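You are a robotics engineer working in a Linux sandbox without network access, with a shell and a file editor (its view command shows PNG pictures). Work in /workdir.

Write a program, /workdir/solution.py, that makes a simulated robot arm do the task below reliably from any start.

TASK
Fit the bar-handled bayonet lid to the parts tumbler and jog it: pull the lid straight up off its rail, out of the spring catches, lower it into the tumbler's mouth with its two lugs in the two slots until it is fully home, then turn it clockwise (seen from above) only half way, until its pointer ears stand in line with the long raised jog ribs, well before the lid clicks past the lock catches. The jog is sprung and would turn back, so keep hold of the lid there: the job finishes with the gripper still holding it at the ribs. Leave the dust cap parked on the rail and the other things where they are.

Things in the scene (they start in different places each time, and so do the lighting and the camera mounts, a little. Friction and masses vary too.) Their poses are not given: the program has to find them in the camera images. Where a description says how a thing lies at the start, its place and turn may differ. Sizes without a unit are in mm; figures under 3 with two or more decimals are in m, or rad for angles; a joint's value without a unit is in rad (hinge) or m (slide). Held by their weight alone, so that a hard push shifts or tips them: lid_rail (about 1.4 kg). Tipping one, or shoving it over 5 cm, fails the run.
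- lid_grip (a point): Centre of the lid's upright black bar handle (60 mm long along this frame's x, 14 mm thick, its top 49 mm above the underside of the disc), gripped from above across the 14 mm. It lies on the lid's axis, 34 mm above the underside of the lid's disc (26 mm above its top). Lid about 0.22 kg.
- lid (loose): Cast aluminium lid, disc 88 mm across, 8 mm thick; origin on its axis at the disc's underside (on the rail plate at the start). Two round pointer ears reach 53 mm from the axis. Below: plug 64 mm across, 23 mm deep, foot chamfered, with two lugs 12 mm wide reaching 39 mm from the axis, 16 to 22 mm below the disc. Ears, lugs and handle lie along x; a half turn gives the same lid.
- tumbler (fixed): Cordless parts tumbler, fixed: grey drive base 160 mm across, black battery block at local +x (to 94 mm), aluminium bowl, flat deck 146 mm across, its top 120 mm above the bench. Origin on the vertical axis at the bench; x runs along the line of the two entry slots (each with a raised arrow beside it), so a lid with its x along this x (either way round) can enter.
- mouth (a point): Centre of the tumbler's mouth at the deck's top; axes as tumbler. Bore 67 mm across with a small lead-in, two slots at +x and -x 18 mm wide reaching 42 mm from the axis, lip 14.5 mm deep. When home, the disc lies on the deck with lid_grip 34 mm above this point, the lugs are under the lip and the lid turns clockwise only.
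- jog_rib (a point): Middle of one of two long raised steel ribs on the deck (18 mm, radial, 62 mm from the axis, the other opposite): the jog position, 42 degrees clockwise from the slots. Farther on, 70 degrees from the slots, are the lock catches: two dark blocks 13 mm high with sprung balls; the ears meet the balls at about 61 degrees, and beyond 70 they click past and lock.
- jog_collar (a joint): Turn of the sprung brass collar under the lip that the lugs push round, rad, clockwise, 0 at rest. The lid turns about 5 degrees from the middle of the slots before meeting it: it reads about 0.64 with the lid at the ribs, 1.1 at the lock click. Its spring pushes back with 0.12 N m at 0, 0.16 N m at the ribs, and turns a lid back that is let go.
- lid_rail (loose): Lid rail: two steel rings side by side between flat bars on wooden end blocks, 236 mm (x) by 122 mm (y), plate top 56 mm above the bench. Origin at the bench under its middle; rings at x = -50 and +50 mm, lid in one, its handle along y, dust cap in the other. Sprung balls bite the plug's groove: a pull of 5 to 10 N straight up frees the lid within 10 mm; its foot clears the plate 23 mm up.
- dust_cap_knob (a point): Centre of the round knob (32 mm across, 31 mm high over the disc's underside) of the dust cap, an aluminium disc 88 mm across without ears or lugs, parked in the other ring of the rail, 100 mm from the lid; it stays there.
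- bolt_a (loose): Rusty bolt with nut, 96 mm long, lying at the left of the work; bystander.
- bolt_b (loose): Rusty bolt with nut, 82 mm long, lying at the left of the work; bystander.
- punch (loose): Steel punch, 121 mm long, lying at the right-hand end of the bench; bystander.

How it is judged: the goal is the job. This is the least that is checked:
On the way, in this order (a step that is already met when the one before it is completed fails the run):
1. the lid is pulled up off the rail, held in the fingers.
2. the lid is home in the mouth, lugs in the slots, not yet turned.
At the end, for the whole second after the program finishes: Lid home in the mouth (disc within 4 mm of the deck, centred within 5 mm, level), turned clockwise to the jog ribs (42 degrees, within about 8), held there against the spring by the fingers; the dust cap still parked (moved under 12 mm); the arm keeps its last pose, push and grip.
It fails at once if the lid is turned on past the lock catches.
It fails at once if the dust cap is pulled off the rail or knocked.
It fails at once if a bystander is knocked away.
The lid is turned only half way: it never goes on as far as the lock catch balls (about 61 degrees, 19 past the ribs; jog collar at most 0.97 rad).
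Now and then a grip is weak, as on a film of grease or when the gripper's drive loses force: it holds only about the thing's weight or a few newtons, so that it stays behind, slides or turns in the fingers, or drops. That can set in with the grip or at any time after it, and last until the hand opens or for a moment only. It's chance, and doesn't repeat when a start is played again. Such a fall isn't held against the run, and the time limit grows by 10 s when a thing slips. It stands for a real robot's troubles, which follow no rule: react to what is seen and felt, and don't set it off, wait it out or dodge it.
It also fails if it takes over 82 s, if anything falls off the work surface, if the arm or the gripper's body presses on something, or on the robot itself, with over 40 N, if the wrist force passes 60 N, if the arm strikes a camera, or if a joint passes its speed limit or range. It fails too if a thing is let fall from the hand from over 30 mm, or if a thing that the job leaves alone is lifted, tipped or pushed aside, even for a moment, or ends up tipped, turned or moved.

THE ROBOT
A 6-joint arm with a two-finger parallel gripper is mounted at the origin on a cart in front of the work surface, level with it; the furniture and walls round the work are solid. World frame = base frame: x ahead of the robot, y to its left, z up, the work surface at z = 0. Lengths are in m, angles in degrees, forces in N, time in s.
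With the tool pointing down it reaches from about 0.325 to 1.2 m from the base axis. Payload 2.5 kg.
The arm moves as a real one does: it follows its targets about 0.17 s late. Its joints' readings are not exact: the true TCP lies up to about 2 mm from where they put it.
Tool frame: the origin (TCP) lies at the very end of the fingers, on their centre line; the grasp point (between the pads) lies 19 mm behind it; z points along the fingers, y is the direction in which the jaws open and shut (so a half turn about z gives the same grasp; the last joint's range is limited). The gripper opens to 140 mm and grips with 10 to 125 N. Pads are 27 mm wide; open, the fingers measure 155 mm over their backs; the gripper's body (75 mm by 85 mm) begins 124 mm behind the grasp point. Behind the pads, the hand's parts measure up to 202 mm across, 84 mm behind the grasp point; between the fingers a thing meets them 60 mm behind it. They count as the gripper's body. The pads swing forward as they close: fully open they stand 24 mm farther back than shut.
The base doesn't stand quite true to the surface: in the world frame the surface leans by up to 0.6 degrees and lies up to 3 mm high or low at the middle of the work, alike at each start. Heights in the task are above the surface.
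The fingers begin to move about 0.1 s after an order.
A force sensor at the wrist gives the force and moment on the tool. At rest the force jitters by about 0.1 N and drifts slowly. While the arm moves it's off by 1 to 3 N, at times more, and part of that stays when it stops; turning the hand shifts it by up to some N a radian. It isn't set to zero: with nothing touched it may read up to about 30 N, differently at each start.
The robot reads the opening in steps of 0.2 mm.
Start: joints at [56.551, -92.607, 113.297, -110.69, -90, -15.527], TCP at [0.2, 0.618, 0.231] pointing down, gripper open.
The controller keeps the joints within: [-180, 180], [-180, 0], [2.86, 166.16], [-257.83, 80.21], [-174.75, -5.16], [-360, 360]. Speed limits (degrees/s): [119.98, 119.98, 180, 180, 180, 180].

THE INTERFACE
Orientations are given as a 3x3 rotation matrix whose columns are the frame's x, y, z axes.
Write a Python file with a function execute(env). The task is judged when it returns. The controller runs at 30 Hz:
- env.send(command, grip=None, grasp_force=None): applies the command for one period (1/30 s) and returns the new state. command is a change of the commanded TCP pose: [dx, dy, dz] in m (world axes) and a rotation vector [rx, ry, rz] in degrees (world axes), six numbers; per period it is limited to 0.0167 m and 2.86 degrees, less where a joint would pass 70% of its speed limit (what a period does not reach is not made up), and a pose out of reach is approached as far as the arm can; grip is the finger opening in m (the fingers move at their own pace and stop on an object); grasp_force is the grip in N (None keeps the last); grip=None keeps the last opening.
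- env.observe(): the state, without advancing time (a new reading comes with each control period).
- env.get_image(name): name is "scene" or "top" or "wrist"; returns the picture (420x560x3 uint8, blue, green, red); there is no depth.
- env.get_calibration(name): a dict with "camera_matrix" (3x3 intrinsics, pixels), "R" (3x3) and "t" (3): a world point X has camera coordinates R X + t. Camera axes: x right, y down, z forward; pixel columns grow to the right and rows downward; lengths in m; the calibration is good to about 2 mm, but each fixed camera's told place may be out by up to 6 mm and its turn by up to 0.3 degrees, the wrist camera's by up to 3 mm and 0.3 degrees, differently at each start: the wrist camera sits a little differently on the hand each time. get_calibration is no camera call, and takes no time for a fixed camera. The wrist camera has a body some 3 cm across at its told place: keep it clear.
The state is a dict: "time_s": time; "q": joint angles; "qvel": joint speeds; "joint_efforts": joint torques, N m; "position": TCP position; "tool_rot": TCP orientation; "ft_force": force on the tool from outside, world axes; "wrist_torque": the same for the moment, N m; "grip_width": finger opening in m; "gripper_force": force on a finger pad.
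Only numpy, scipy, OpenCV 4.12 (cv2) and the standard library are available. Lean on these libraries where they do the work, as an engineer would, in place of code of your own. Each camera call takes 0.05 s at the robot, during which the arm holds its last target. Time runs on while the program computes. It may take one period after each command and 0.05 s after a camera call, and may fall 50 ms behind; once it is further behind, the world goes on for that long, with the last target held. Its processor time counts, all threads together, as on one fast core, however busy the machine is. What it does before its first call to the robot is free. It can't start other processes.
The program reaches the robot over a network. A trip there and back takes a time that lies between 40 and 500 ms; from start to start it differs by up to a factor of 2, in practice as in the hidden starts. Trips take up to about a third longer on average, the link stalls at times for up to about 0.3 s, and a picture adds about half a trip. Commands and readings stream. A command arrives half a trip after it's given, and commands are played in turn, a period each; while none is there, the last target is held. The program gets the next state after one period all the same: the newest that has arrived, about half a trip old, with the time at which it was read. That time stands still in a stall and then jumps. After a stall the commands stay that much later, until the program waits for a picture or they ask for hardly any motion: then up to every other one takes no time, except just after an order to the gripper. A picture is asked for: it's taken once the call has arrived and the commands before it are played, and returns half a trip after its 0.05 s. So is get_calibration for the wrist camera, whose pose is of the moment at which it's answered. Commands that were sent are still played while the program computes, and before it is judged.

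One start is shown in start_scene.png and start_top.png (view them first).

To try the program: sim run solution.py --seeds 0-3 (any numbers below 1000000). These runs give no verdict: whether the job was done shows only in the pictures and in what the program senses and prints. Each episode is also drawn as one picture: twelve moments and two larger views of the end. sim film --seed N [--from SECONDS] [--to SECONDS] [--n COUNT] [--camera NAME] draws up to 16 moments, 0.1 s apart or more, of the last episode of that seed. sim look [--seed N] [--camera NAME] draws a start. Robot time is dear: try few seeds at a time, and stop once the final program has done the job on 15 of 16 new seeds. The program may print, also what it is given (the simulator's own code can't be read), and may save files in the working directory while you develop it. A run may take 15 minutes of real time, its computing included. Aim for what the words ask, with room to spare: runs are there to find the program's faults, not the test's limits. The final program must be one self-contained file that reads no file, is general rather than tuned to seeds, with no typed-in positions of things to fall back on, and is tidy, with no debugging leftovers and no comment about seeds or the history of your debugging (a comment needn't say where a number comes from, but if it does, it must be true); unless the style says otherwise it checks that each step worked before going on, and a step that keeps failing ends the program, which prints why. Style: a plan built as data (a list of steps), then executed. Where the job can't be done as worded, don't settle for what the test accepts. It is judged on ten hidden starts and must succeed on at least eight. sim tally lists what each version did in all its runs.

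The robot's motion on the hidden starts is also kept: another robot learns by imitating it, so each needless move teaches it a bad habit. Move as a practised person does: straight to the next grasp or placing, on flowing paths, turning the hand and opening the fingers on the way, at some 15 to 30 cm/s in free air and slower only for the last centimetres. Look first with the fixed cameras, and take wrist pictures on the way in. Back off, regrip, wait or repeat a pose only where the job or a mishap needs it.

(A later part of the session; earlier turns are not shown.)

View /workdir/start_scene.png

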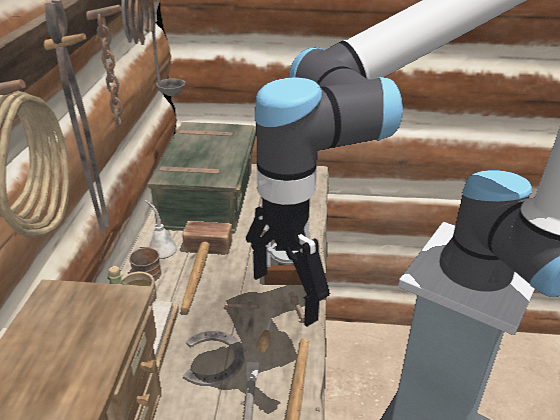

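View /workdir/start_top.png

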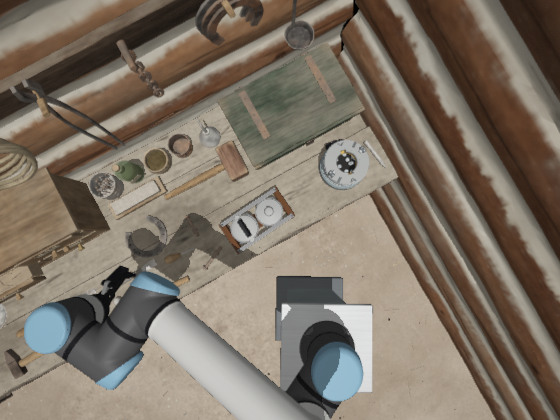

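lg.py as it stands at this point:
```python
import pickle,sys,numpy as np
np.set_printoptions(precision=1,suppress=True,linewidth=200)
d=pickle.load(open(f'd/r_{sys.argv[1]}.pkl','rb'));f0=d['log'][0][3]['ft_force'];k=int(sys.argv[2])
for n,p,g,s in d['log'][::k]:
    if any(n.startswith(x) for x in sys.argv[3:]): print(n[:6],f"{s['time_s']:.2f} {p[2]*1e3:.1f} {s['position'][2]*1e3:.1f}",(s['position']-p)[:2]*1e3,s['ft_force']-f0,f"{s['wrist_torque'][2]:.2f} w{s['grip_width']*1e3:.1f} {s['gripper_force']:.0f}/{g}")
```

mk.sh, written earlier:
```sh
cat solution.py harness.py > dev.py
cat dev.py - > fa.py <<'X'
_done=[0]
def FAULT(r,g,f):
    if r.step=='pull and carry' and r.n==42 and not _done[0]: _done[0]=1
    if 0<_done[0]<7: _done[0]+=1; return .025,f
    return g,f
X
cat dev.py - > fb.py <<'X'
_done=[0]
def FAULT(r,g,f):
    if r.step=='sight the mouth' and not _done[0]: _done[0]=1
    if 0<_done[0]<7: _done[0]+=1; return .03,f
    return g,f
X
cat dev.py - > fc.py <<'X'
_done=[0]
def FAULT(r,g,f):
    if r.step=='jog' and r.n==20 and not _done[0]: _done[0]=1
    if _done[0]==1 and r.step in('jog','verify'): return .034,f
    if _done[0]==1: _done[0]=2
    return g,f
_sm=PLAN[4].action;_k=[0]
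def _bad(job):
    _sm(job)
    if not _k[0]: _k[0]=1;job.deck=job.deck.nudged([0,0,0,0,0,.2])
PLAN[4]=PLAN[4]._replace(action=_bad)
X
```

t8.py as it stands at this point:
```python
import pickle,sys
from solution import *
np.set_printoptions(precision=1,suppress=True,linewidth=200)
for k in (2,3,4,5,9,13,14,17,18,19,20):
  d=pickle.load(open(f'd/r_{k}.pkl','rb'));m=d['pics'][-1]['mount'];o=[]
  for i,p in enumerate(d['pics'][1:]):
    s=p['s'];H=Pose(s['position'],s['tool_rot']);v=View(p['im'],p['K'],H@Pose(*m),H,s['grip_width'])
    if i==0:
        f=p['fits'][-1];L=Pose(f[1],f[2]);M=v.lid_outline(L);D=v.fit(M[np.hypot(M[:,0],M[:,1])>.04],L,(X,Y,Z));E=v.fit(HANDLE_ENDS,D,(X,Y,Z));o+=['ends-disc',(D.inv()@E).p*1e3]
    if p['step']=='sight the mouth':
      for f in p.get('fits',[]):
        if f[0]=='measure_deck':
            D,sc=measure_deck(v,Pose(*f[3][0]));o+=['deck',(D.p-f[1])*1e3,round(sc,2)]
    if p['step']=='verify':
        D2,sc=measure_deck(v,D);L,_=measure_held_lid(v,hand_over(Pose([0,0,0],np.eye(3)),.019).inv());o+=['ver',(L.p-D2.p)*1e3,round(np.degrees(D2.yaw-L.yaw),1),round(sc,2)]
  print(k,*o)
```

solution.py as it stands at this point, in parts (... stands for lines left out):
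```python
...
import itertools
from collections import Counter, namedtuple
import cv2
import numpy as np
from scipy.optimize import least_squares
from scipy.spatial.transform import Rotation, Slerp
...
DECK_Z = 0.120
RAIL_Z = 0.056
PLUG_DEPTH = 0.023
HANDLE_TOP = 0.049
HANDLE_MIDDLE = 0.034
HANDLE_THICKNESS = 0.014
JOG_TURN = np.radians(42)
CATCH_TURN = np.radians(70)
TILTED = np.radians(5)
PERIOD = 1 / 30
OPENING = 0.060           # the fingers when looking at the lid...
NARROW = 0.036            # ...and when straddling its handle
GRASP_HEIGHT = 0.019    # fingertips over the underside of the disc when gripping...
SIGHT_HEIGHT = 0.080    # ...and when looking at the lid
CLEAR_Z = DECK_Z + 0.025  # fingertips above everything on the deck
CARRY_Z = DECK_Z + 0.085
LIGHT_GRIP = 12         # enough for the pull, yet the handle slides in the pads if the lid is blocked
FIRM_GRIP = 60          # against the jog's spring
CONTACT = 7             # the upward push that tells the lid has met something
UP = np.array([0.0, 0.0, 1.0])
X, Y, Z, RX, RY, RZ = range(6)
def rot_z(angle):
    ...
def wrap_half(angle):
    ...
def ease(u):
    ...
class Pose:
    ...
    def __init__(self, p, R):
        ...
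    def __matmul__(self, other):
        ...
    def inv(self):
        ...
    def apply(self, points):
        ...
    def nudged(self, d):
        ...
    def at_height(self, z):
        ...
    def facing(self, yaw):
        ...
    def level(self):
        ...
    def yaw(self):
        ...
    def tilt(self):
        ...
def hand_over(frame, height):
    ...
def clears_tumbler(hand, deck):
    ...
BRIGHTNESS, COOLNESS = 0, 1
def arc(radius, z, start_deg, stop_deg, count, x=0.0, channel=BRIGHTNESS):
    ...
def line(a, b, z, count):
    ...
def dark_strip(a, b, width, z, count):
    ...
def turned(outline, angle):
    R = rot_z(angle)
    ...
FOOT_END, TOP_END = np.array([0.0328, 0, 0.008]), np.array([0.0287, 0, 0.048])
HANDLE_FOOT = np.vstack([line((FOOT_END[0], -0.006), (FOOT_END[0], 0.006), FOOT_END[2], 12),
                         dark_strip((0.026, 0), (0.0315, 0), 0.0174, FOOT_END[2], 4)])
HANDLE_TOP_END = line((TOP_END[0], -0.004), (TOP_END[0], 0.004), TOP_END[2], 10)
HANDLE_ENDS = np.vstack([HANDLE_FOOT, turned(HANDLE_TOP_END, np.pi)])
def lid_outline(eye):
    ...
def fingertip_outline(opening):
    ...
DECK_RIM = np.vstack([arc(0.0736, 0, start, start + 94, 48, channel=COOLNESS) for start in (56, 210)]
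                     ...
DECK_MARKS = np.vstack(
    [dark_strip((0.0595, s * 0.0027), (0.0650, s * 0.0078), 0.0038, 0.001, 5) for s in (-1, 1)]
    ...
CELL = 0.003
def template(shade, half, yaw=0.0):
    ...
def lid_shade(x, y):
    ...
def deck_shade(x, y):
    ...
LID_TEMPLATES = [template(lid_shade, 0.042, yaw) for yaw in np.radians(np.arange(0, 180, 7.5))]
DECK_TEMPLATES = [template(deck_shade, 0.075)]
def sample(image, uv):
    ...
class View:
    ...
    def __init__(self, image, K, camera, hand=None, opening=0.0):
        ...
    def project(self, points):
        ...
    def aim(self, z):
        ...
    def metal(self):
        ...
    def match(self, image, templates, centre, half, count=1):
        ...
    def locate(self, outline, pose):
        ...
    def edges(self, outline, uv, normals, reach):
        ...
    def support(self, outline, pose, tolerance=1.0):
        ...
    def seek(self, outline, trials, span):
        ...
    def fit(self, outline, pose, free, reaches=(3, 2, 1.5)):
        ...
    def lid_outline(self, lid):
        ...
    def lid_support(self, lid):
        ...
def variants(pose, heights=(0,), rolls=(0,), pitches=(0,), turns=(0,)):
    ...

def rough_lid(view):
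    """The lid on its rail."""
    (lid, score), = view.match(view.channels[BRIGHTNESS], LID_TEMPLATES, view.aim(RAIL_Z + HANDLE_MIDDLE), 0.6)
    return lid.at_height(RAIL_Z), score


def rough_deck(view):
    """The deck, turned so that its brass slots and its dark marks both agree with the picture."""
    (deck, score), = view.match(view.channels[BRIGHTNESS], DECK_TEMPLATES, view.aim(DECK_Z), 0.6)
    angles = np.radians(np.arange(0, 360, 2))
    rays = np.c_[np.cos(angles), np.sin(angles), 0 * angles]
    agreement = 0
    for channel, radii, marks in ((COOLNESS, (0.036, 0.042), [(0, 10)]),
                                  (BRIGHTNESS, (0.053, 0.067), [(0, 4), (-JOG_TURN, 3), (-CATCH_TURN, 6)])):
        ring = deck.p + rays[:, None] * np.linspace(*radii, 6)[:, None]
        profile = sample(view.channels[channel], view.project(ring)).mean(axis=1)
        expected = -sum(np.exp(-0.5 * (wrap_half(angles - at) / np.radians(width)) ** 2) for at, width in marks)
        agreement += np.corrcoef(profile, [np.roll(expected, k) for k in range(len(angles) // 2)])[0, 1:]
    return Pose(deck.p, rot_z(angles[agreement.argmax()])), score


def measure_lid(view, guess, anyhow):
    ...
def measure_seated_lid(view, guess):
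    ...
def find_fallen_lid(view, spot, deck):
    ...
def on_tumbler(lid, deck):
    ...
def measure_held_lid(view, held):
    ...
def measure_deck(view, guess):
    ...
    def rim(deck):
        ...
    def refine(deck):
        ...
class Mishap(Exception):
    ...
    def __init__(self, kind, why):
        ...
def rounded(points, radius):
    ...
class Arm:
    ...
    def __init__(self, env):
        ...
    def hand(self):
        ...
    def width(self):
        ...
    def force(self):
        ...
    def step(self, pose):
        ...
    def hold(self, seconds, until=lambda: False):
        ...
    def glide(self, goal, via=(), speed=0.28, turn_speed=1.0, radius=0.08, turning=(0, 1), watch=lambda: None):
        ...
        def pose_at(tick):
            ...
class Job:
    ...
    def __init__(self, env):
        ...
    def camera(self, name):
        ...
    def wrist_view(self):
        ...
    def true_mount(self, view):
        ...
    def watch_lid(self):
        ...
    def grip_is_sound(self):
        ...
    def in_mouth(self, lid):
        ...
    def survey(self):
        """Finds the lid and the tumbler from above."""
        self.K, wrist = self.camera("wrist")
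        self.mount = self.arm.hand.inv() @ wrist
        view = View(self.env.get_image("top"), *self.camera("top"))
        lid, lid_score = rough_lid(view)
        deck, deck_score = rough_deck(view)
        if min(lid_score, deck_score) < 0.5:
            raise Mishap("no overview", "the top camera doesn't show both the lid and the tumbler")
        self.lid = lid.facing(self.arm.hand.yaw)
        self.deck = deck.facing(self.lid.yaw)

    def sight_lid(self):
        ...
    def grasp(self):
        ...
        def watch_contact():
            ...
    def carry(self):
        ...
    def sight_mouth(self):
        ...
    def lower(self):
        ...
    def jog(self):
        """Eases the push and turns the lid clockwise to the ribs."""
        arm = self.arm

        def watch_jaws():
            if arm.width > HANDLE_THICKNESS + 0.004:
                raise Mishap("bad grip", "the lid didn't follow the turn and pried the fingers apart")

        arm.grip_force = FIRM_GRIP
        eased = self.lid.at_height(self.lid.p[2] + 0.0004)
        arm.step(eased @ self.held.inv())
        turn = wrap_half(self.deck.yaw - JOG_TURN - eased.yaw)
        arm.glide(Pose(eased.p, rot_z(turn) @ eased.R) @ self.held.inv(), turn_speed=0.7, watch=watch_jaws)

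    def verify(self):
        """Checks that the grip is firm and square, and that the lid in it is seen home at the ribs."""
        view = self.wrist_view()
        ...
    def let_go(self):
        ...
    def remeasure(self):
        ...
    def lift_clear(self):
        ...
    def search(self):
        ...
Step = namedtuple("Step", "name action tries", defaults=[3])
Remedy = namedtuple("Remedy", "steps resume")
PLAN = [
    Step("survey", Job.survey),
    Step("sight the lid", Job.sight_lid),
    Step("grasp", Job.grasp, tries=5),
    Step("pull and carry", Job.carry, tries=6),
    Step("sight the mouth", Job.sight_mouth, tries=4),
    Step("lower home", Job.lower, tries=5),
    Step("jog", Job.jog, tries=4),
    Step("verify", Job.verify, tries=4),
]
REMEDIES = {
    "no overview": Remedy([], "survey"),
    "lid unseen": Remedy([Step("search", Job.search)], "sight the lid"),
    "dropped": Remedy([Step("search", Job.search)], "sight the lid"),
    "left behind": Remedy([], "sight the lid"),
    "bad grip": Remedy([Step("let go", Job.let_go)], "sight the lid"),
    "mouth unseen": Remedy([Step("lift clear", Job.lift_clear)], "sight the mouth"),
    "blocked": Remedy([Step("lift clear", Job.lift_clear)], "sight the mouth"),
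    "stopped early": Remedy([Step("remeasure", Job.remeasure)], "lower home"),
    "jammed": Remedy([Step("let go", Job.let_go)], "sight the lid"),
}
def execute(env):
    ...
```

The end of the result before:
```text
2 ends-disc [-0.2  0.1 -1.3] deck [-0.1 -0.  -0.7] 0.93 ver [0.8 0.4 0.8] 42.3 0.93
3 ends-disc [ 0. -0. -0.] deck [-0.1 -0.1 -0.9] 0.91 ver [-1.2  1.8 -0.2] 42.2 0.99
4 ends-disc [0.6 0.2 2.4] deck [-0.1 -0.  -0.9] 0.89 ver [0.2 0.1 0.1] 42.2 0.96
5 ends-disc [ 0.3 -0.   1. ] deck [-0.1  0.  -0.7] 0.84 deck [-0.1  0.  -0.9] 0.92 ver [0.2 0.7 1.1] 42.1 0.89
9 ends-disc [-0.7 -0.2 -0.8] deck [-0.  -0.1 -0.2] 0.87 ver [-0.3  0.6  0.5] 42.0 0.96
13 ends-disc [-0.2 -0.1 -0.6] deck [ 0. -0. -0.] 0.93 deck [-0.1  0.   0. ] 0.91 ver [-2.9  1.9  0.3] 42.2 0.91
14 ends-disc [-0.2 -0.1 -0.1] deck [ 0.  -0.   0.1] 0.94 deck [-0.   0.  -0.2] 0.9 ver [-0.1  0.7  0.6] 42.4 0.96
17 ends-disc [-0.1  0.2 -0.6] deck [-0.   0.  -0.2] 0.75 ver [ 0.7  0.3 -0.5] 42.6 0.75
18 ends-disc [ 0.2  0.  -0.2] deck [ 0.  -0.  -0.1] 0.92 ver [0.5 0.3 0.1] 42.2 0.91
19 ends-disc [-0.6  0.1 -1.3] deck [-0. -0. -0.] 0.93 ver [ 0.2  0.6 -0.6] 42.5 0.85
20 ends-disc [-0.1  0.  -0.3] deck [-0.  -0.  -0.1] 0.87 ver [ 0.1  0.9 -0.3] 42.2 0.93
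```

```bash
cd /workdir; cat > t9.py <<'E'
import pickle,sys
from solution import *
np.set_printoptions(precision=1,suppress=True,linewidth=200)
for k in (6,8,9,11,15,16):
  d=pickle.load(open(f'd/r_{k}.pkl','rb'));m=d['pics'][-1]['mount']
  f=[f for f in d['pics'][0]['fits'] if f[0]=='rough_deck'][0];deck=Pose(f[1],f[2])
  for p in d['pics'][1:]:
    if p['step']!='search':continue
    s=p['s'];H=Pose(s['position'],s['tool_rot']);v=View(p['im'],p['K'],H@Pose(*m),H,s['grip_width'])
    D,sc=measure_deck(v,deck.facing(H.yaw))
    far=np.vstack([turned(ARW:=DECK_MARKS[:20],np.pi)]);near=DECK_MARKS[:20]
    fr=arc(.0736,0,160,200,21,channel=COOLNESS);fb=arc(.0736,0,160,200,21);nr=DECK_RIM[96:]
    def off(M):
        uv,n,seen=v.locate(M,D);o,f=v.edges(M,uv,n,3);return round(float(np.median(o[f&seen])),2) if (f&seen).sum()>5 else None
    print(k,round(sc,2),'far rim cool/bright',off(fr),off(fb),'near rim',off(nr),'arrows dx near/far',(D.inv()@v.fit(near,D,(X,Y))).p*1e3,(D.inv()@v.fit(far,D,(X,Y))).p*1e3)
E
python3 t9.py
```

```text
6 0.73 far rim cool/bright 0.25 0.25 near rim 0.25 arrows dx near/far [0.  0.3 0. ] [-2.   0.5  0. ]
6 0.79 far rim cool/bright 0.0 0.25 near rim 0.25 arrows dx near/far [-0.1  0.2  0. ] [-1.8  0.3  0. ]
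6 0.81 far rim cool/bright 0.0 1.25 near rim 0.25 arrows dx near/far [0.  0.1 0. ] [-1.5  0.   0. ]
8 0.92 far rim cool/bright 0.0 None near rim 0.0 arrows dx near/far [0.1 0.2 0. ] [-2.2 -0.   0. ]
8 0.94 far rim cool/bright 0.0 None near rim 0.0 arrows dx near/far [0.2 0.2 0. ] [-2.  -0.4  0. ]
8 0.96 far rim cool/bright 0.0 None near rim 0.0 arrows dx near/far [0.3 0.  0. ] [-1.7  0.1  0. ]
9 0.91 far rim cool/bright 0.25 0.25 near rim 0.75 arrows dx near/far [-0.3  0.1  0. ] [-0.4 -2.   0. ]
11 0.85 far rim cool/bright 0.25 None near rim 0.0 arrows dx near/far [0.1 0.2 0. ] [-2.2 -0.   0. ]
15 0.78 far rim cool/bright -0.88 None near rim 0.0 arrows dx near/far [-1.6  1.7  0. ] [ 1.2 -1.5  0. ]
15 0.78 far rim cool/bright None None near rim 0.0 arrows dx near/far [-1.4  1.5  0. ] [ 0.4 -0.5  0. ]
15 0.82 far rim cool/bright 0.0 None near rim 0.0 arrows dx near/far [-1.2  1.4  0. ] [ 0.2 -0.3  0. ]
16 0.87 far rim cool/bright 0.25 None near rim 0.25 arrows dx near/far [-0.1  0.   0. ] [-2.3 -0.2  0. ]
16 0.9 far rim cool/bright 0.25 0.5 near rim 0.25 arrows dx near/far [0.1 0.1 0. ] [-2.2 -0.2  0. ]
16 0.98 far rim cool/bright 0.25 0.5 near rim 0.0 arrows dx near/far [ 0. -0.  0.] [-1.9 -0.4  0. ]
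```

```bash
cd /workdir; python3 -m pyflakes solution.py 2>/dev/null; awk 'length>120' solution.py; sim run solution.py --seeds 100-115 | tee final.txt
```

```text
seed 100: ran (18.08 s, 0.23 s of it while the program computed)
  peaks (forces smoothed over 0.04 s; joint_speed as a share of its limit): {'wrist_N': 41.93, 'joint_speed': 0.35}
  printed:
    Holding the lid at the jog ribs, 42.2 degrees from the slots.
seed 101: ran (17.97 s, 0.17 s of it while the program computed)
  peaks (forces smoothed over 0.04 s; joint_speed as a share of its limit): {'wrist_N': 22.8, 'joint_speed': 0.25}
  printed:
    Holding the lid at the jog ribs, 42.1 degrees from the slots.
seed 102: ran (16.06 s, 0.21 s of it while the program computed)
  peaks (forces smoothed over 0.04 s; joint_speed as a share of its limit): {'wrist_N': 27.8, 'joint_speed': 0.28}
  printed:
    Holding the lid at the jog ribs, 42.1 degrees from the slots.
seed 103: ran (16.64 s, 0.07 s of it while the program computed)
  peaks (forces smoothed over 0.04 s; joint_speed as a share of its limit): {'wrist_N': 14.71, 'joint_speed': 0.27}
  printed:
    Holding the lid at the jog ribs, 42.3 degrees from the slots.
seed 104: ran (16.61 s, 0.07 s of it while the program computed)
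  peaks (forces smoothed over 0.04 s; joint_speed as a share of its limit): {'wrist_N': 18.66, 'joint_speed': 0.28}
  printed:
    Holding the lid at the jog ribs, 42.3 degrees from the slots.
seed 105: ran (15.77 s, 0.12 s of it while the program computed)
  peaks (forces smoothed over 0.04 s; joint_speed as a share of its limit): {'wrist_N': 19.41, 'joint_speed': 0.26}
  printed:
    Holding the lid at the jog ribs, 42.1 degrees from the slots.
seed 106: ran (15.22 s, 0.1 s of it while the program computed)
  peaks (forces smoothed over 0.04 s; joint_speed as a share of its limit): {'wrist_N': 28.66, 'joint_speed': 0.27}
  printed:
    Holding the lid at the jog ribs, 42.1 degrees from the slots.
seed 107: ran (17.75 s, 0.09 s of it while the program computed)
  peaks (forces smoothed over 0.04 s; joint_speed as a share of its limit): {'wrist_N': 15.14, 'joint_speed': 0.27}
  printed:
    Holding the lid at the jog ribs, 42.2 degrees from the slots.
seed 108: ran (18.81 s, 0.18 s of it while the program computed)
  peaks (forces smoothed over 0.04 s; joint_speed as a share of its limit): {'wrist_N': 24.71, 'joint_speed': 0.29}
  printed:
    Holding the lid at the jog ribs, 42.0 degrees from the slots.
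seed 109: ran (16.89 s, 0.24 s of it while the program computed)
  peaks (forces smoothed over 0.04 s; joint_speed as a share of its limit): {'wrist_N': 38.62, 'joint_speed': 0.28}
  printed:
    Holding the lid at the jog ribs, 42.2 degrees from the slots.
seed 110: ran (17.67 s, 0.2 s of it while the program computed)
  peaks (forces smoothed over 0.04 s; joint_speed as a share of its limit): {'wrist_N': 22.07, 'joint_speed': 0.27}
  printed:
    Holding the lid at the jog ribs, 42.1 degrees from the slots.
seed 111: ran (16.5 s, 0.19 s of it while the program computed)
  peaks (forces smoothed over 0.04 s; joint_speed as a share of its limit): {'wrist_N': 39.82, 'joint_speed': 0.28}
  printed:
    Holding the lid at the jog ribs, 42.2 degrees from the slots.
seed 112: ran (17.12 s, 0.08 s of it while the program computed)
  peaks (forces smoothed over 0.04 s; joint_speed as a share of its limit): {'wrist_N': 51.9, 'joint_speed': 0.32}
  printed:
    Holding the lid at the jog ribs, 42.3 degrees from the slots.
seed 113: ran (22.21 s, 0.38 s of it while the program computed)
  peaks (forces smoothed over 0.04 s; joint_speed as a share of its limit): {'wrist_N': 39.47, 'joint_speed': 0.27}
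  printed:
    Step 'pull and carry' failed: the lid slipped out of the fingers.
    Step 'lower home' failed: the lid stopped 5 mm short of home.
    Holding the lid at the jog ribs, 42.3 degrees from the slots.
seed 114: ran (15.94 s, 0.07 s of it while the program computed)
  peaks (forces smoothed over 0.04 s; joint_speed as a share of its limit): {'wrist_N': 16.82, 'joint_speed': 0.26}
  printed:
    Holding the lid at the jog ribs, 42.2 degrees from the slots.
seed 115: ran (17.57 s, 0.13 s of it while the program computed)
  peaks (forces smoothed over 0.04 s; joint_speed as a share of its limit): {'wrist_N': 14.05, 'joint_speed': 0.3}
  printed:
    Holding the lid at the jog ribs, 42.1 degrees from the slots.
seed 100 drawn, picture: /workdir/pics/film_42_100.png
seed 101 drawn, picture: /workdir/pics/film_42_101.png
seed 102 drawn, picture: /workdir/pics/film_42_102.png
seed 103 drawn, picture: /workdir/pics/film_42_103.png
seed 104 drawn, picture: /workdir/pics/film_42_104.png
seed 105 drawn, picture: /workdir/pics/film_42_105.png
seed 106 drawn, picture: /workdir/pics/film_42_106.png
seed 107 drawn, picture: /workdir/pics/film_42_107.png
seed 108 drawn, picture: /workdir/pics/film_42_108.png
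seed 109 drawn, picture: /workdir/pics/film_42_109.png
seed 110 drawn, picture: /workdir/pics/film_42_110.png
seed 111 drawn, picture: /workdir/pics/film_42_111.png
seed 112 drawn, picture: /workdir/pics/film_42_112.png
seed 113 drawn, picture: /workdir/pics/film_42_113.png
seed 114 drawn, picture: /workdir/pics/film_42_114.png
seed 115 drawn, picture: /workdir/pics/film_42_115.png
16 run
```

```bash
cd /workdir; python3 -c "
import cv2,numpy as np
o=[]
for s in range(100,116):
    i=cv2.imread(f'pics/film_42_{s}.png')[675:];t=np.hstack([cv2.resize(i[130:330,200:400],(260,260)),cv2.resize(i[90:330,770:1050],(260,260))]);cv2.putText(t,str(s),(5,20),0,.7,(255,0,0),2);o.append(t)
cv2.imwrite('m.png',np.vstack([np.hstack(o[i:i+4]) for i in range(0,16,4)]))"; sim film --seed 112 --from 5 --to 16 --n 16 --camera wrist
```

View /workdir/m.png

```text
picture: /workdir/pics/part_0_112.png
```

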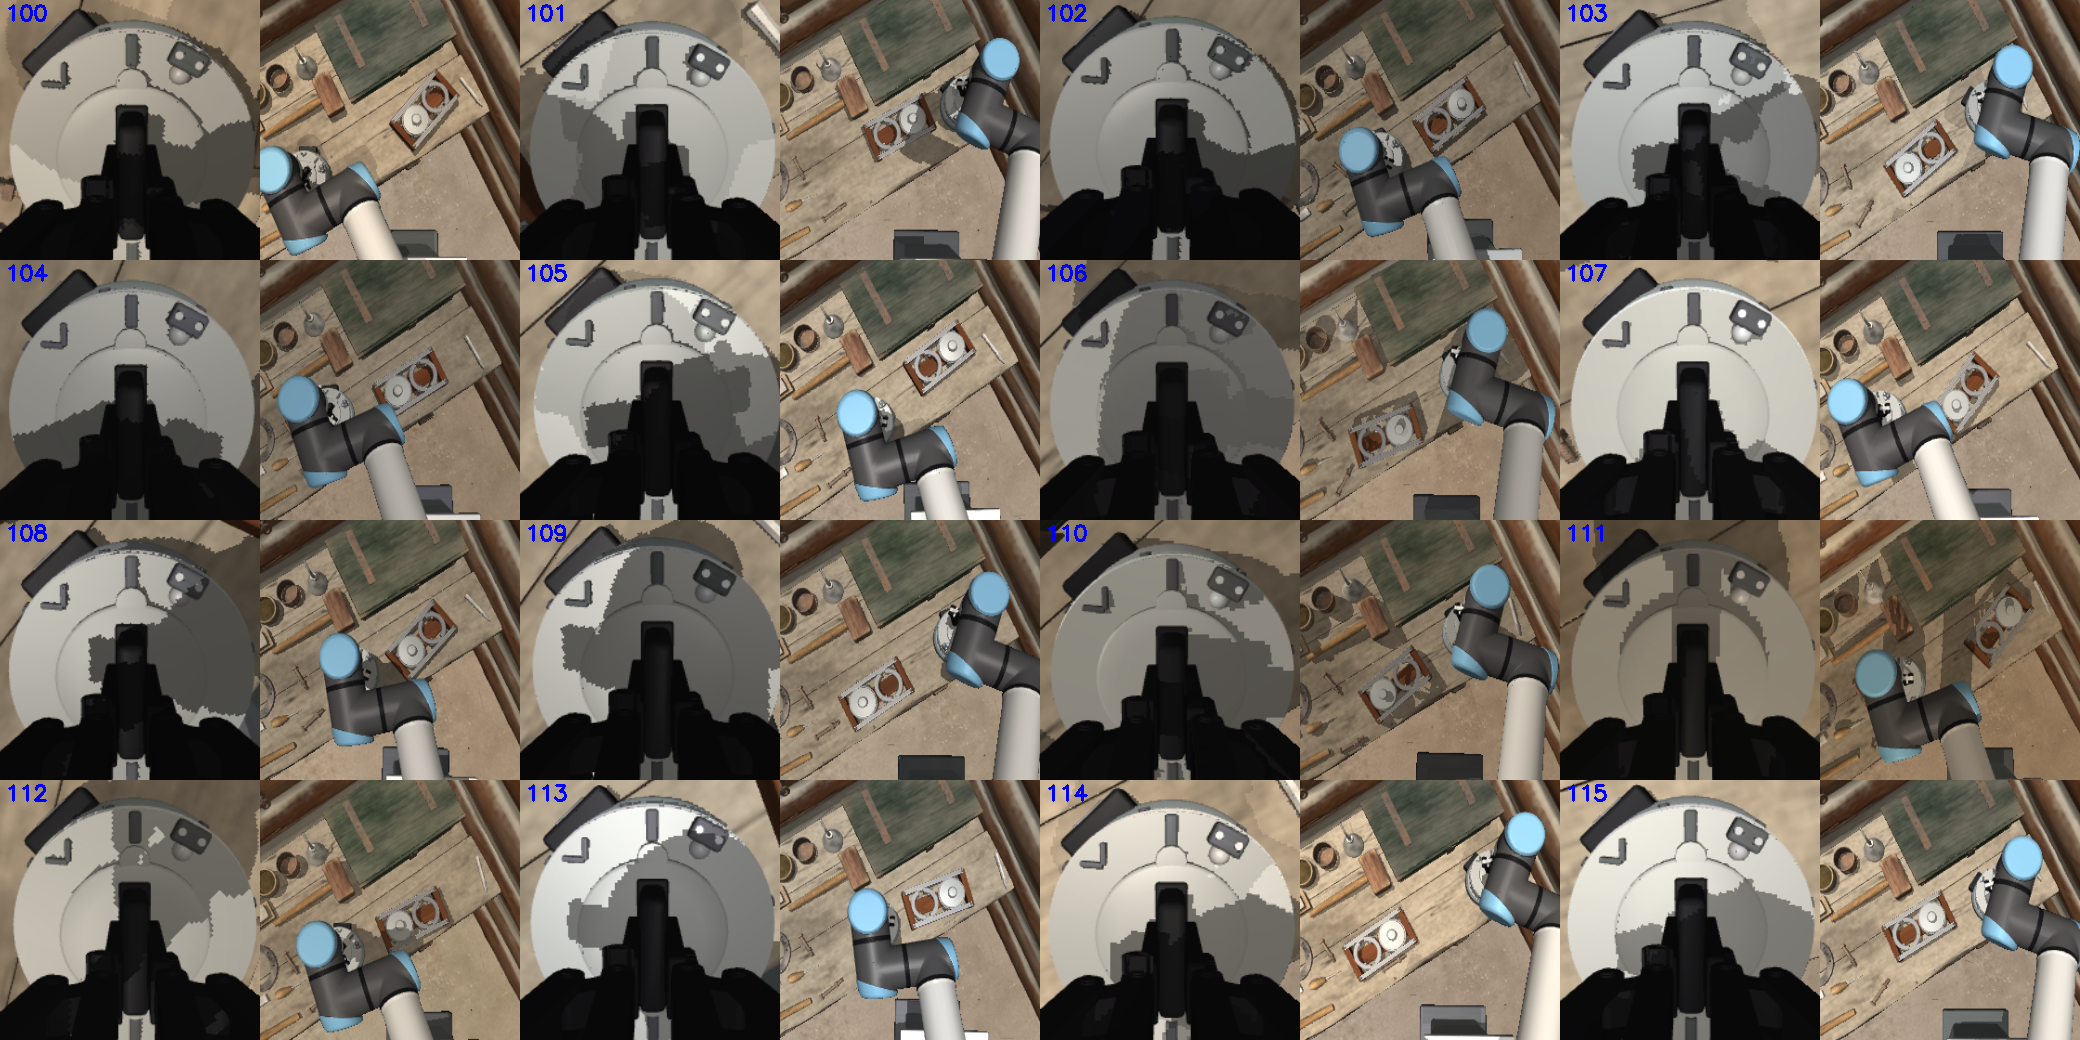

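```bash
cd /workdir; sh mk.sh; sim run dev.py --seeds 112 | grep -v -e drawn -e rough;  python3 lg.py 21 1 lower jog | tail -85 | head -60
```

```text
seed 112: ran (18.07 s, 0.09 s of it while the program computed)
  peaks (forces smoothed over 0.04 s; joint_speed as a share of its limit): {'wrist_N': 23.79, 'joint_speed': 0.32}
  printed:
      0.0 survey w=139.9 g=0 F=[ 9.6 -1.7 -6.7] Tz=0.29 
          measure_lid [535.5  33.4  56.4] yaw 23.5 tilt 0.0 0.98
      4.9 sight the lid w=60.0 g=0 F=[ 9.7 -2.  -6.6] Tz=0.33 mount [  73.3   -2.7 -224.6] True
      6.7 grasp w=13.5 g=13 F=[ 2.3 -0.2 -0. ] Tz=0.32 
      8.9 pull and carry w=13.5 g=13 F=[ 0.3  0.5 -2.2] Tz=0.27 
          measure_held_lid [415.3 338.  185.3] yaw -2.0 tilt 0.0 1.0
          measure_deck [417.9 331.7 118.8] yaw -1.5 tilt 0.0 0.9
      9.9 sight the mouth w=13.5 g=13 F=[0. 0. 0.] Tz=0.26 held [-1.  -0.1 19.5]
      13.9 lower home w=13.5 g=14 F=[-3.1 -1.3  7.8] Tz=0.24 contact at -0.66 rub [-0.1  0.   0.1]
      15.5 jog w=11.7 g=59 F=[-2.9 -3.8  5.8] Tz=0.36 
          measure_deck [417.9 330.6 118.3] yaw -1.4 tilt 0.0 0.97
          measure_held_lid [417.8 331.5 118.5] yaw -43.5 tilt 0.0 1.0
    Holding the lid at the jog ribs, 42.1 degrees from the slots.
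      16.5 verify w=11.7 g=59 F=[-3.9 -3.6  6.3] Tz=0.26 
    saved 21
1 run
lower  12.73 137.8 143.4 [-0.3 -0.1] [ 0.1 -0.3 -2.5] 0.26 w13.5 13/12
lower  12.74 137.8 143.3 [-0.3 -0.1] [-0.  -0.3 -2.5] 0.26 w13.5 13/12
lower  12.76 137.8 143.1 [-0.3 -0. ] [-0.  -0.5 -2.5] 0.25 w13.5 13/12
lower  12.79 137.8 142.7 [-0.3 -0. ] [-0.  -0.5 -2.4] 0.26 w13.5 13/12
lower  12.82 137.8 142.3 [-0.3 -0.1] [ 0.2 -0.6 -2.7] 0.25 w13.5 13/12
lower  12.86 137.8 141.9 [-0.3 -0.1] [ 0.1 -0.6 -2.4] 0.25 w13.5 13/12
lower  12.92 137.7 141.4 [-0.2 -0.1] [ 0.1 -0.5 -2.5] 0.25 w13.5 13/12
lower  12.95 137.7 141.0 [-0.2 -0.1] [-0.1 -0.7 -2.4] 0.26 w13.5 13/12
lower  12.98 137.7 140.6 [-0.2 -0.1] [-0.3 -0.8 -2.5] 0.25 w13.5 13/12
lower  13.02 137.7 140.2 [-0.2 -0.1] [-0.1 -0.5 -2.3] 0.25 w13.5 13/12
lower  13.04 137.7 139.9 [-0.2 -0.1] [ 0.3 -0.3 -2.4] 0.25 w13.5 13/12
lower  13.07 137.7 139.5 [-0.2 -0.1] [ 0.  -0.4 -2.2] 0.26 w13.5 13/12
lower  13.11 137.7 139.1 [-0.2 -0. ] [ 0.3 -0.3 -2.5] 0.27 w13.5 13/12
lower  13.14 137.7 138.8 [-0.2 -0.1] [-0.  -0.5 -2.6] 0.26 w13.5 13/12
lower  13.17 137.7 138.5 [-0.2 -0.1] [ 0.1 -0.2 -2.7] 0.26 w13.5 13/12
lower  13.20 137.7 138.3 [-0.2 -0.1] [ 0.1 -0.5 -2.6] 0.26 w13.5 13/12
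lower  13.23 137.7 138.0 [-0.2 -0.1] [ 0.  -0.4 -2.4] 0.26 w13.5 13/12
lower  13.27 137.5 137.9 [-0.3 -0.1] [-0.  -0.6 -2.5] 0.25 w13.5 13/12
lower  13.30 137.4 137.8 [-0.2 -0.1] [-0.1 -0.6 -2.5] 0.25 w13.5 13/12
lower  13.30 137.3 137.8 [-0.2 -0.1] [-0.1 -0.6 -2.5] 0.25 w13.5 13/12
lower  13.33 137.2 137.7 [-0.3 -0.1] [-0.2 -0.6 -2.5] 0.25 w13.5 13/12
lower  13.37 137.1 137.6 [-0.3 -0.1] [ 0.1 -0.7 -1.9] 0.26 w13.5 13/12
lower  13.40 137.0 137.6 [-0.2 -0.1] [-0.3 -0.8 -1.5] 0.26 w13.5 13/12
lower  13.43 137.0 137.6 [-0.2 -0. ] [-0.4 -0.7 -1.3] 0.26 w13.5 13/12
lower  13.53 137.0 137.6 [-0.2 -0.1] [-0.5 -0.8 -1. ] 0.26 w13.5 13/12
lower  13.57 136.9 137.6 [-0.2 -0. ] [-0.4 -0.8 -1. ] 0.25 w13.5 13/12
lower  13.58 136.9 137.6 [-0.2 -0. ] [-0.5 -0.9 -1. ] 0.25 w13.5 13/12
lower  13.62 136.9 137.6 [-0.2 -0. ] [-0.6 -1.  -0.9] 0.25 w13.5 13/12
lower  13.65 136.9 137.6 [-0.2 -0.1] [-0.5 -0.9 -0.9] 0.25 w13.5 13/12
lower  13.68 136.9 137.6 [-0.2 -0. ] [-0.6 -0.8 -0.8] 0.25 w13.5 13/12
lower  13.72 136.9 137.6 [-0.2 -0. ] [-0.6 -0.9 -0.6] 0.26 w13.5 13/12
lower  13.76 136.9 137.6 [-0.1 -0.1] [-1.  -0.9  0.1] 0.25 w13.5 13/12
lower  13.79 136.9 137.6 [-0.1 -0. ] [-1.3 -1.1  1.3] 0.26 w13.5 14/12
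lower  13.82 136.9 137.6 [-0.1 -0. ] [-2.  -1.5  3. ] 0.25 w13.5 14/12
lower  13.85 136.9 137.5 [-0.1 -0. ] [-2.6 -1.7  4.5] 0.24 w13.5 14/12
lower  13.87 136.9 137.6 [-0.  0.] [-3.1 -1.8  5.4] 0.24 w13.5 14/12
jog 13.90 138.0 137.5 [-0.  0.] [-4.1 -2.1  7.3] 0.24 w13.5 14/60
jog 13.93 138.0 137.5 [0. 0.] [-5.1 -2.7  9.5] 0.24 w13.5 14/60
jog 13.97 138.0 137.5 [0.1 0. ] [-6.2 -3.2 11.4] 0.24 w13.5 15/60
jog 14.00 138.0 137.5 [0.1 0.1] [-7.1 -3.6 12.9] 0.24 w13.5 15/60
jog 14.03 138.0 137.5 [0.1 0.1] [-7.6 -3.8 13.8] 0.24 w13.5 15/60
jog 14.07 138.0 137.5 [0.1 0.1] [-8.  -4.  14.6] 0.24 w13.5 15/60
jog 14.10 138.0 137.5 [0.1 0.1] [-8.3 -4.1 15.1] 0.25 w13.5 15/60
jog 14.13 138.0 137.5 [0.1 0.1] [-8.5 -4.2 15.3] 0.24 w13.5 15/60
jog 14.15 138.0 137.5 [0.1 0.1] [-8.4 -4.3 15.4] 0.24 w13.5 15/60
jog 14.18 138.0 137.5 [0.2 0.1] [-8.6 -4.5 15.7] 0.24 w13.5 15/60
jog 14.22 138.0 137.5 [0.2 0.1] [-8.9 -4.4 15.8] 0.24 w13.5 15/60
jog 14.25 138.0 137.5 [0.2 0.1] [-9.  -4.5 16. ] 0.23 w13.5 15/60
jog 14.27 138.0 137.5 [0.2 0.1] [-8.9 -4.5 16.1] 0.23 w13.5 15/60
jog 14.27 138.0 137.5 [0.2 0.1] [-8.9 -4.5 16.1] 0.23 w13.5 15/60
jog 14.28 138.0 137.5 [0.2 0.2] [-9.  -4.5 16.2] 0.24 w13.5 15/60
jog 14.32 138.0 137.7 [0.3 0.2] [-9.7 -4.6 16.1] 0.25 w11.9 59/60
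jog 14.35 138.0 137.7 [0.3 0.3] [-10.1  -5.2  20.8] 0.26 w11.9 60/60
jog 14.38 138.0 137.7 [0.3 0.3] [-6.8 -3.7 12.5] 0.27 w11.9 59/60
jog 14.48 138.0 137.8 [0.1 0.2] [-1.3 -1.3  1.5] 0.25 w11.9 58/60
jog 14.52 138.0 137.8 [0.1 0.2] [-1.  -1.   0.3] 0.25 w11.9 58/60
jog 14.54 138.0 137.8 [0.  0.2] [-0.8 -0.8 -0.2] 0.26 w11.9 58/60
jog 14.57 138.0 137.8 [0.1 0.2] [-0.7 -0.6 -0.7] 0.26 w11.7 58/60
jog 14.61 138.0 137.8 [-0.   0.3] [-0.6 -0.6 -1.1] 0.28 w11.7 58/60
jog 14.64 138.0 137.8 [-0.   0.3] [-0.5 -0.6 -1.2] 0.26 w11.7 58/60
```

```bash
cd /workdir; python3 - <<'E'
s=open('solution.py').read()
a='''        arm.grip_force = FIRM_GRIP
        eased = self.lid.at_height(self.lid.p[2] + 0.0004)
        arm.step(eased @ self.held.inv())
'''
b='''        eased = self.lid.at_height(self.lid.p[2] + 0.0004)
        arm.step(eased @ self.held.inv())
        arm.hold(0.2)
        arm.grip_force = FIRM_GRIP
'''
assert a in s
s=s.replace(a,b).replace('"""Eases the push and turns the lid clockwise to the ribs."""','"""Eases the push, only then firms the grip, and turns the lid clockwise to the ribs."""')
open('solution.py','w').write(s)
E
sh mk.sh; sim run dev.py --seeds 100,111 | grep -v -e drawn -e rough; python3 -c "
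import pickle,numpy as np
for k in(22,23):
    L=pickle.load(open(f'd/r_{k}.pkl','rb'))['log'];f0=L[0][3]['ft_force'];m={}
    for n,p,g,s in L:m[n]=max(m.get(n,0),round(np.linalg.norm(s['ft_force']-f0)))
    print(k,m)"
```

```text
seed 100: ran (18.2 s, 0.13 s of it while the program computed)
  peaks (forces smoothed over 0.04 s; joint_speed as a share of its limit): {'wrist_N': 37.09, 'joint_speed': 0.35}
  printed:
      0.0 survey w=139.9 g=0 F=[  9.1 -10.8  -4.9] Tz=0.01 
          measure_lid [634.9 -39.1  57.1] yaw 45.5 tilt 0.0 0.94
      5.3 sight the lid w=60.0 g=0 F=[  8.6 -10.8  -4.8] Tz=0.05 mount [  75.5   -0.3 -224.6] True
      7.1 grasp w=13.5 g=14 F=[-1.   0.7  2.7] Tz=0.05 
      10.1 pull and carry w=13.5 g=13 F=[-1.2  0.2 -1.9] Tz=0.10 
          measure_held_lid [387.3 401.5 187.3] yaw 0.0 tilt 0.0 1.0
          measure_deck [389.8 410.1 117.9] yaw -0.2 tilt 0.0 0.86
      11.0 sight the mouth w=13.5 g=13 F=[0. 0. 0.] Tz=0.10 held [-0.   0.6 17.5]
      14.0 lower home w=13.5 g=15 F=[-5.7 -4.  18.3] Tz=0.09 contact at 1.39 rub [ 0.2 -0.  -0.1]
      15.8 jog w=11.7 g=59 F=[-3.5 -3.8  5.7] Tz=0.32 
          measure_deck [389.7 409.2 117.4] yaw -0.0 tilt 0.0 0.87
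          measure_held_lid [389.2 410.2 117.6] yaw -42.1 tilt 0.0 1.0
    Holding the lid at the jog ribs, 42.1 degrees from the slots.
      16.7 verify w=11.7 g=59 F=[-3.1 -2.8  6.1] Tz=0.29 
    saved 23
seed 111: ran (16.64 s, 0.21 s of it while the program computed)
  peaks (forces smoothed over 0.04 s; joint_speed as a share of its limit): {'wrist_N': 30.72, 'joint_speed': 0.28}
  printed:
      0.0 survey w=139.9 g=0 F=[ 4.7 -4.9  0.6] Tz=0.00 
          measure_lid [574.8  17.7  57.9] yaw 47.8 tilt 0.0 1.0
      4.9 sight the lid w=60.0 g=0 F=[ 4.5 -5.2  0.6] Tz=0.01 mount [  74.5   -1.5 -224.6] True
      6.5 grasp w=13.5 g=13 F=[-2.8  0.7  5. ] Tz=0.01 
      8.7 pull and carry w=13.5 g=13 F=[ 0.   1.1 -2. ] Tz=0.01 
          measure_held_lid [441.7 318.3 185.1] yaw 42.0 tilt 0.0 1.0
          measure_deck [444.8 326.8 118.1] yaw 42.6 tilt 0.0 0.89
      9.5 sight the mouth w=13.5 g=13 F=[0. 0. 0.] Tz=0.01 held [-0.6 -0.2 19.6]
      12.5 lower home w=13.5 g=14 F=[-2.3 -0.8 12. ] Tz=-0.00 contact at 1.07 rub [ 0.  -0.  -0.1]
      14.3 jog w=11.7 g=59 F=[ 0.8 -5.2  2.9] Tz=0.23 
          measure_deck [445.1 325.9 117.8] yaw 42.8 tilt 0.0 0.93
          measure_held_lid [444.8 326.5 119.6] yaw 0.6 tilt 0.0 1.0
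    Holding the lid at the jog ribs, 42.2 degrees from the slots.
      15.1 verify w=11.7 g=59 F=[ 0.1 -5.1  3.9] Tz=0.23 
    saved 22
2 run
22 {'sight the lid': 2, 'grasp': 6, 'pull and carry': 7, 'sight the mouth': 3, 'lower home': 10, 'jog': 31, 'verify': 6}
23 {'sight the lid': 3, 'grasp': 14, 'pull and carry': 6, 'sight the mouth': 4, 'lower home': 18, 'jog': 38, 'verify': 7}
```

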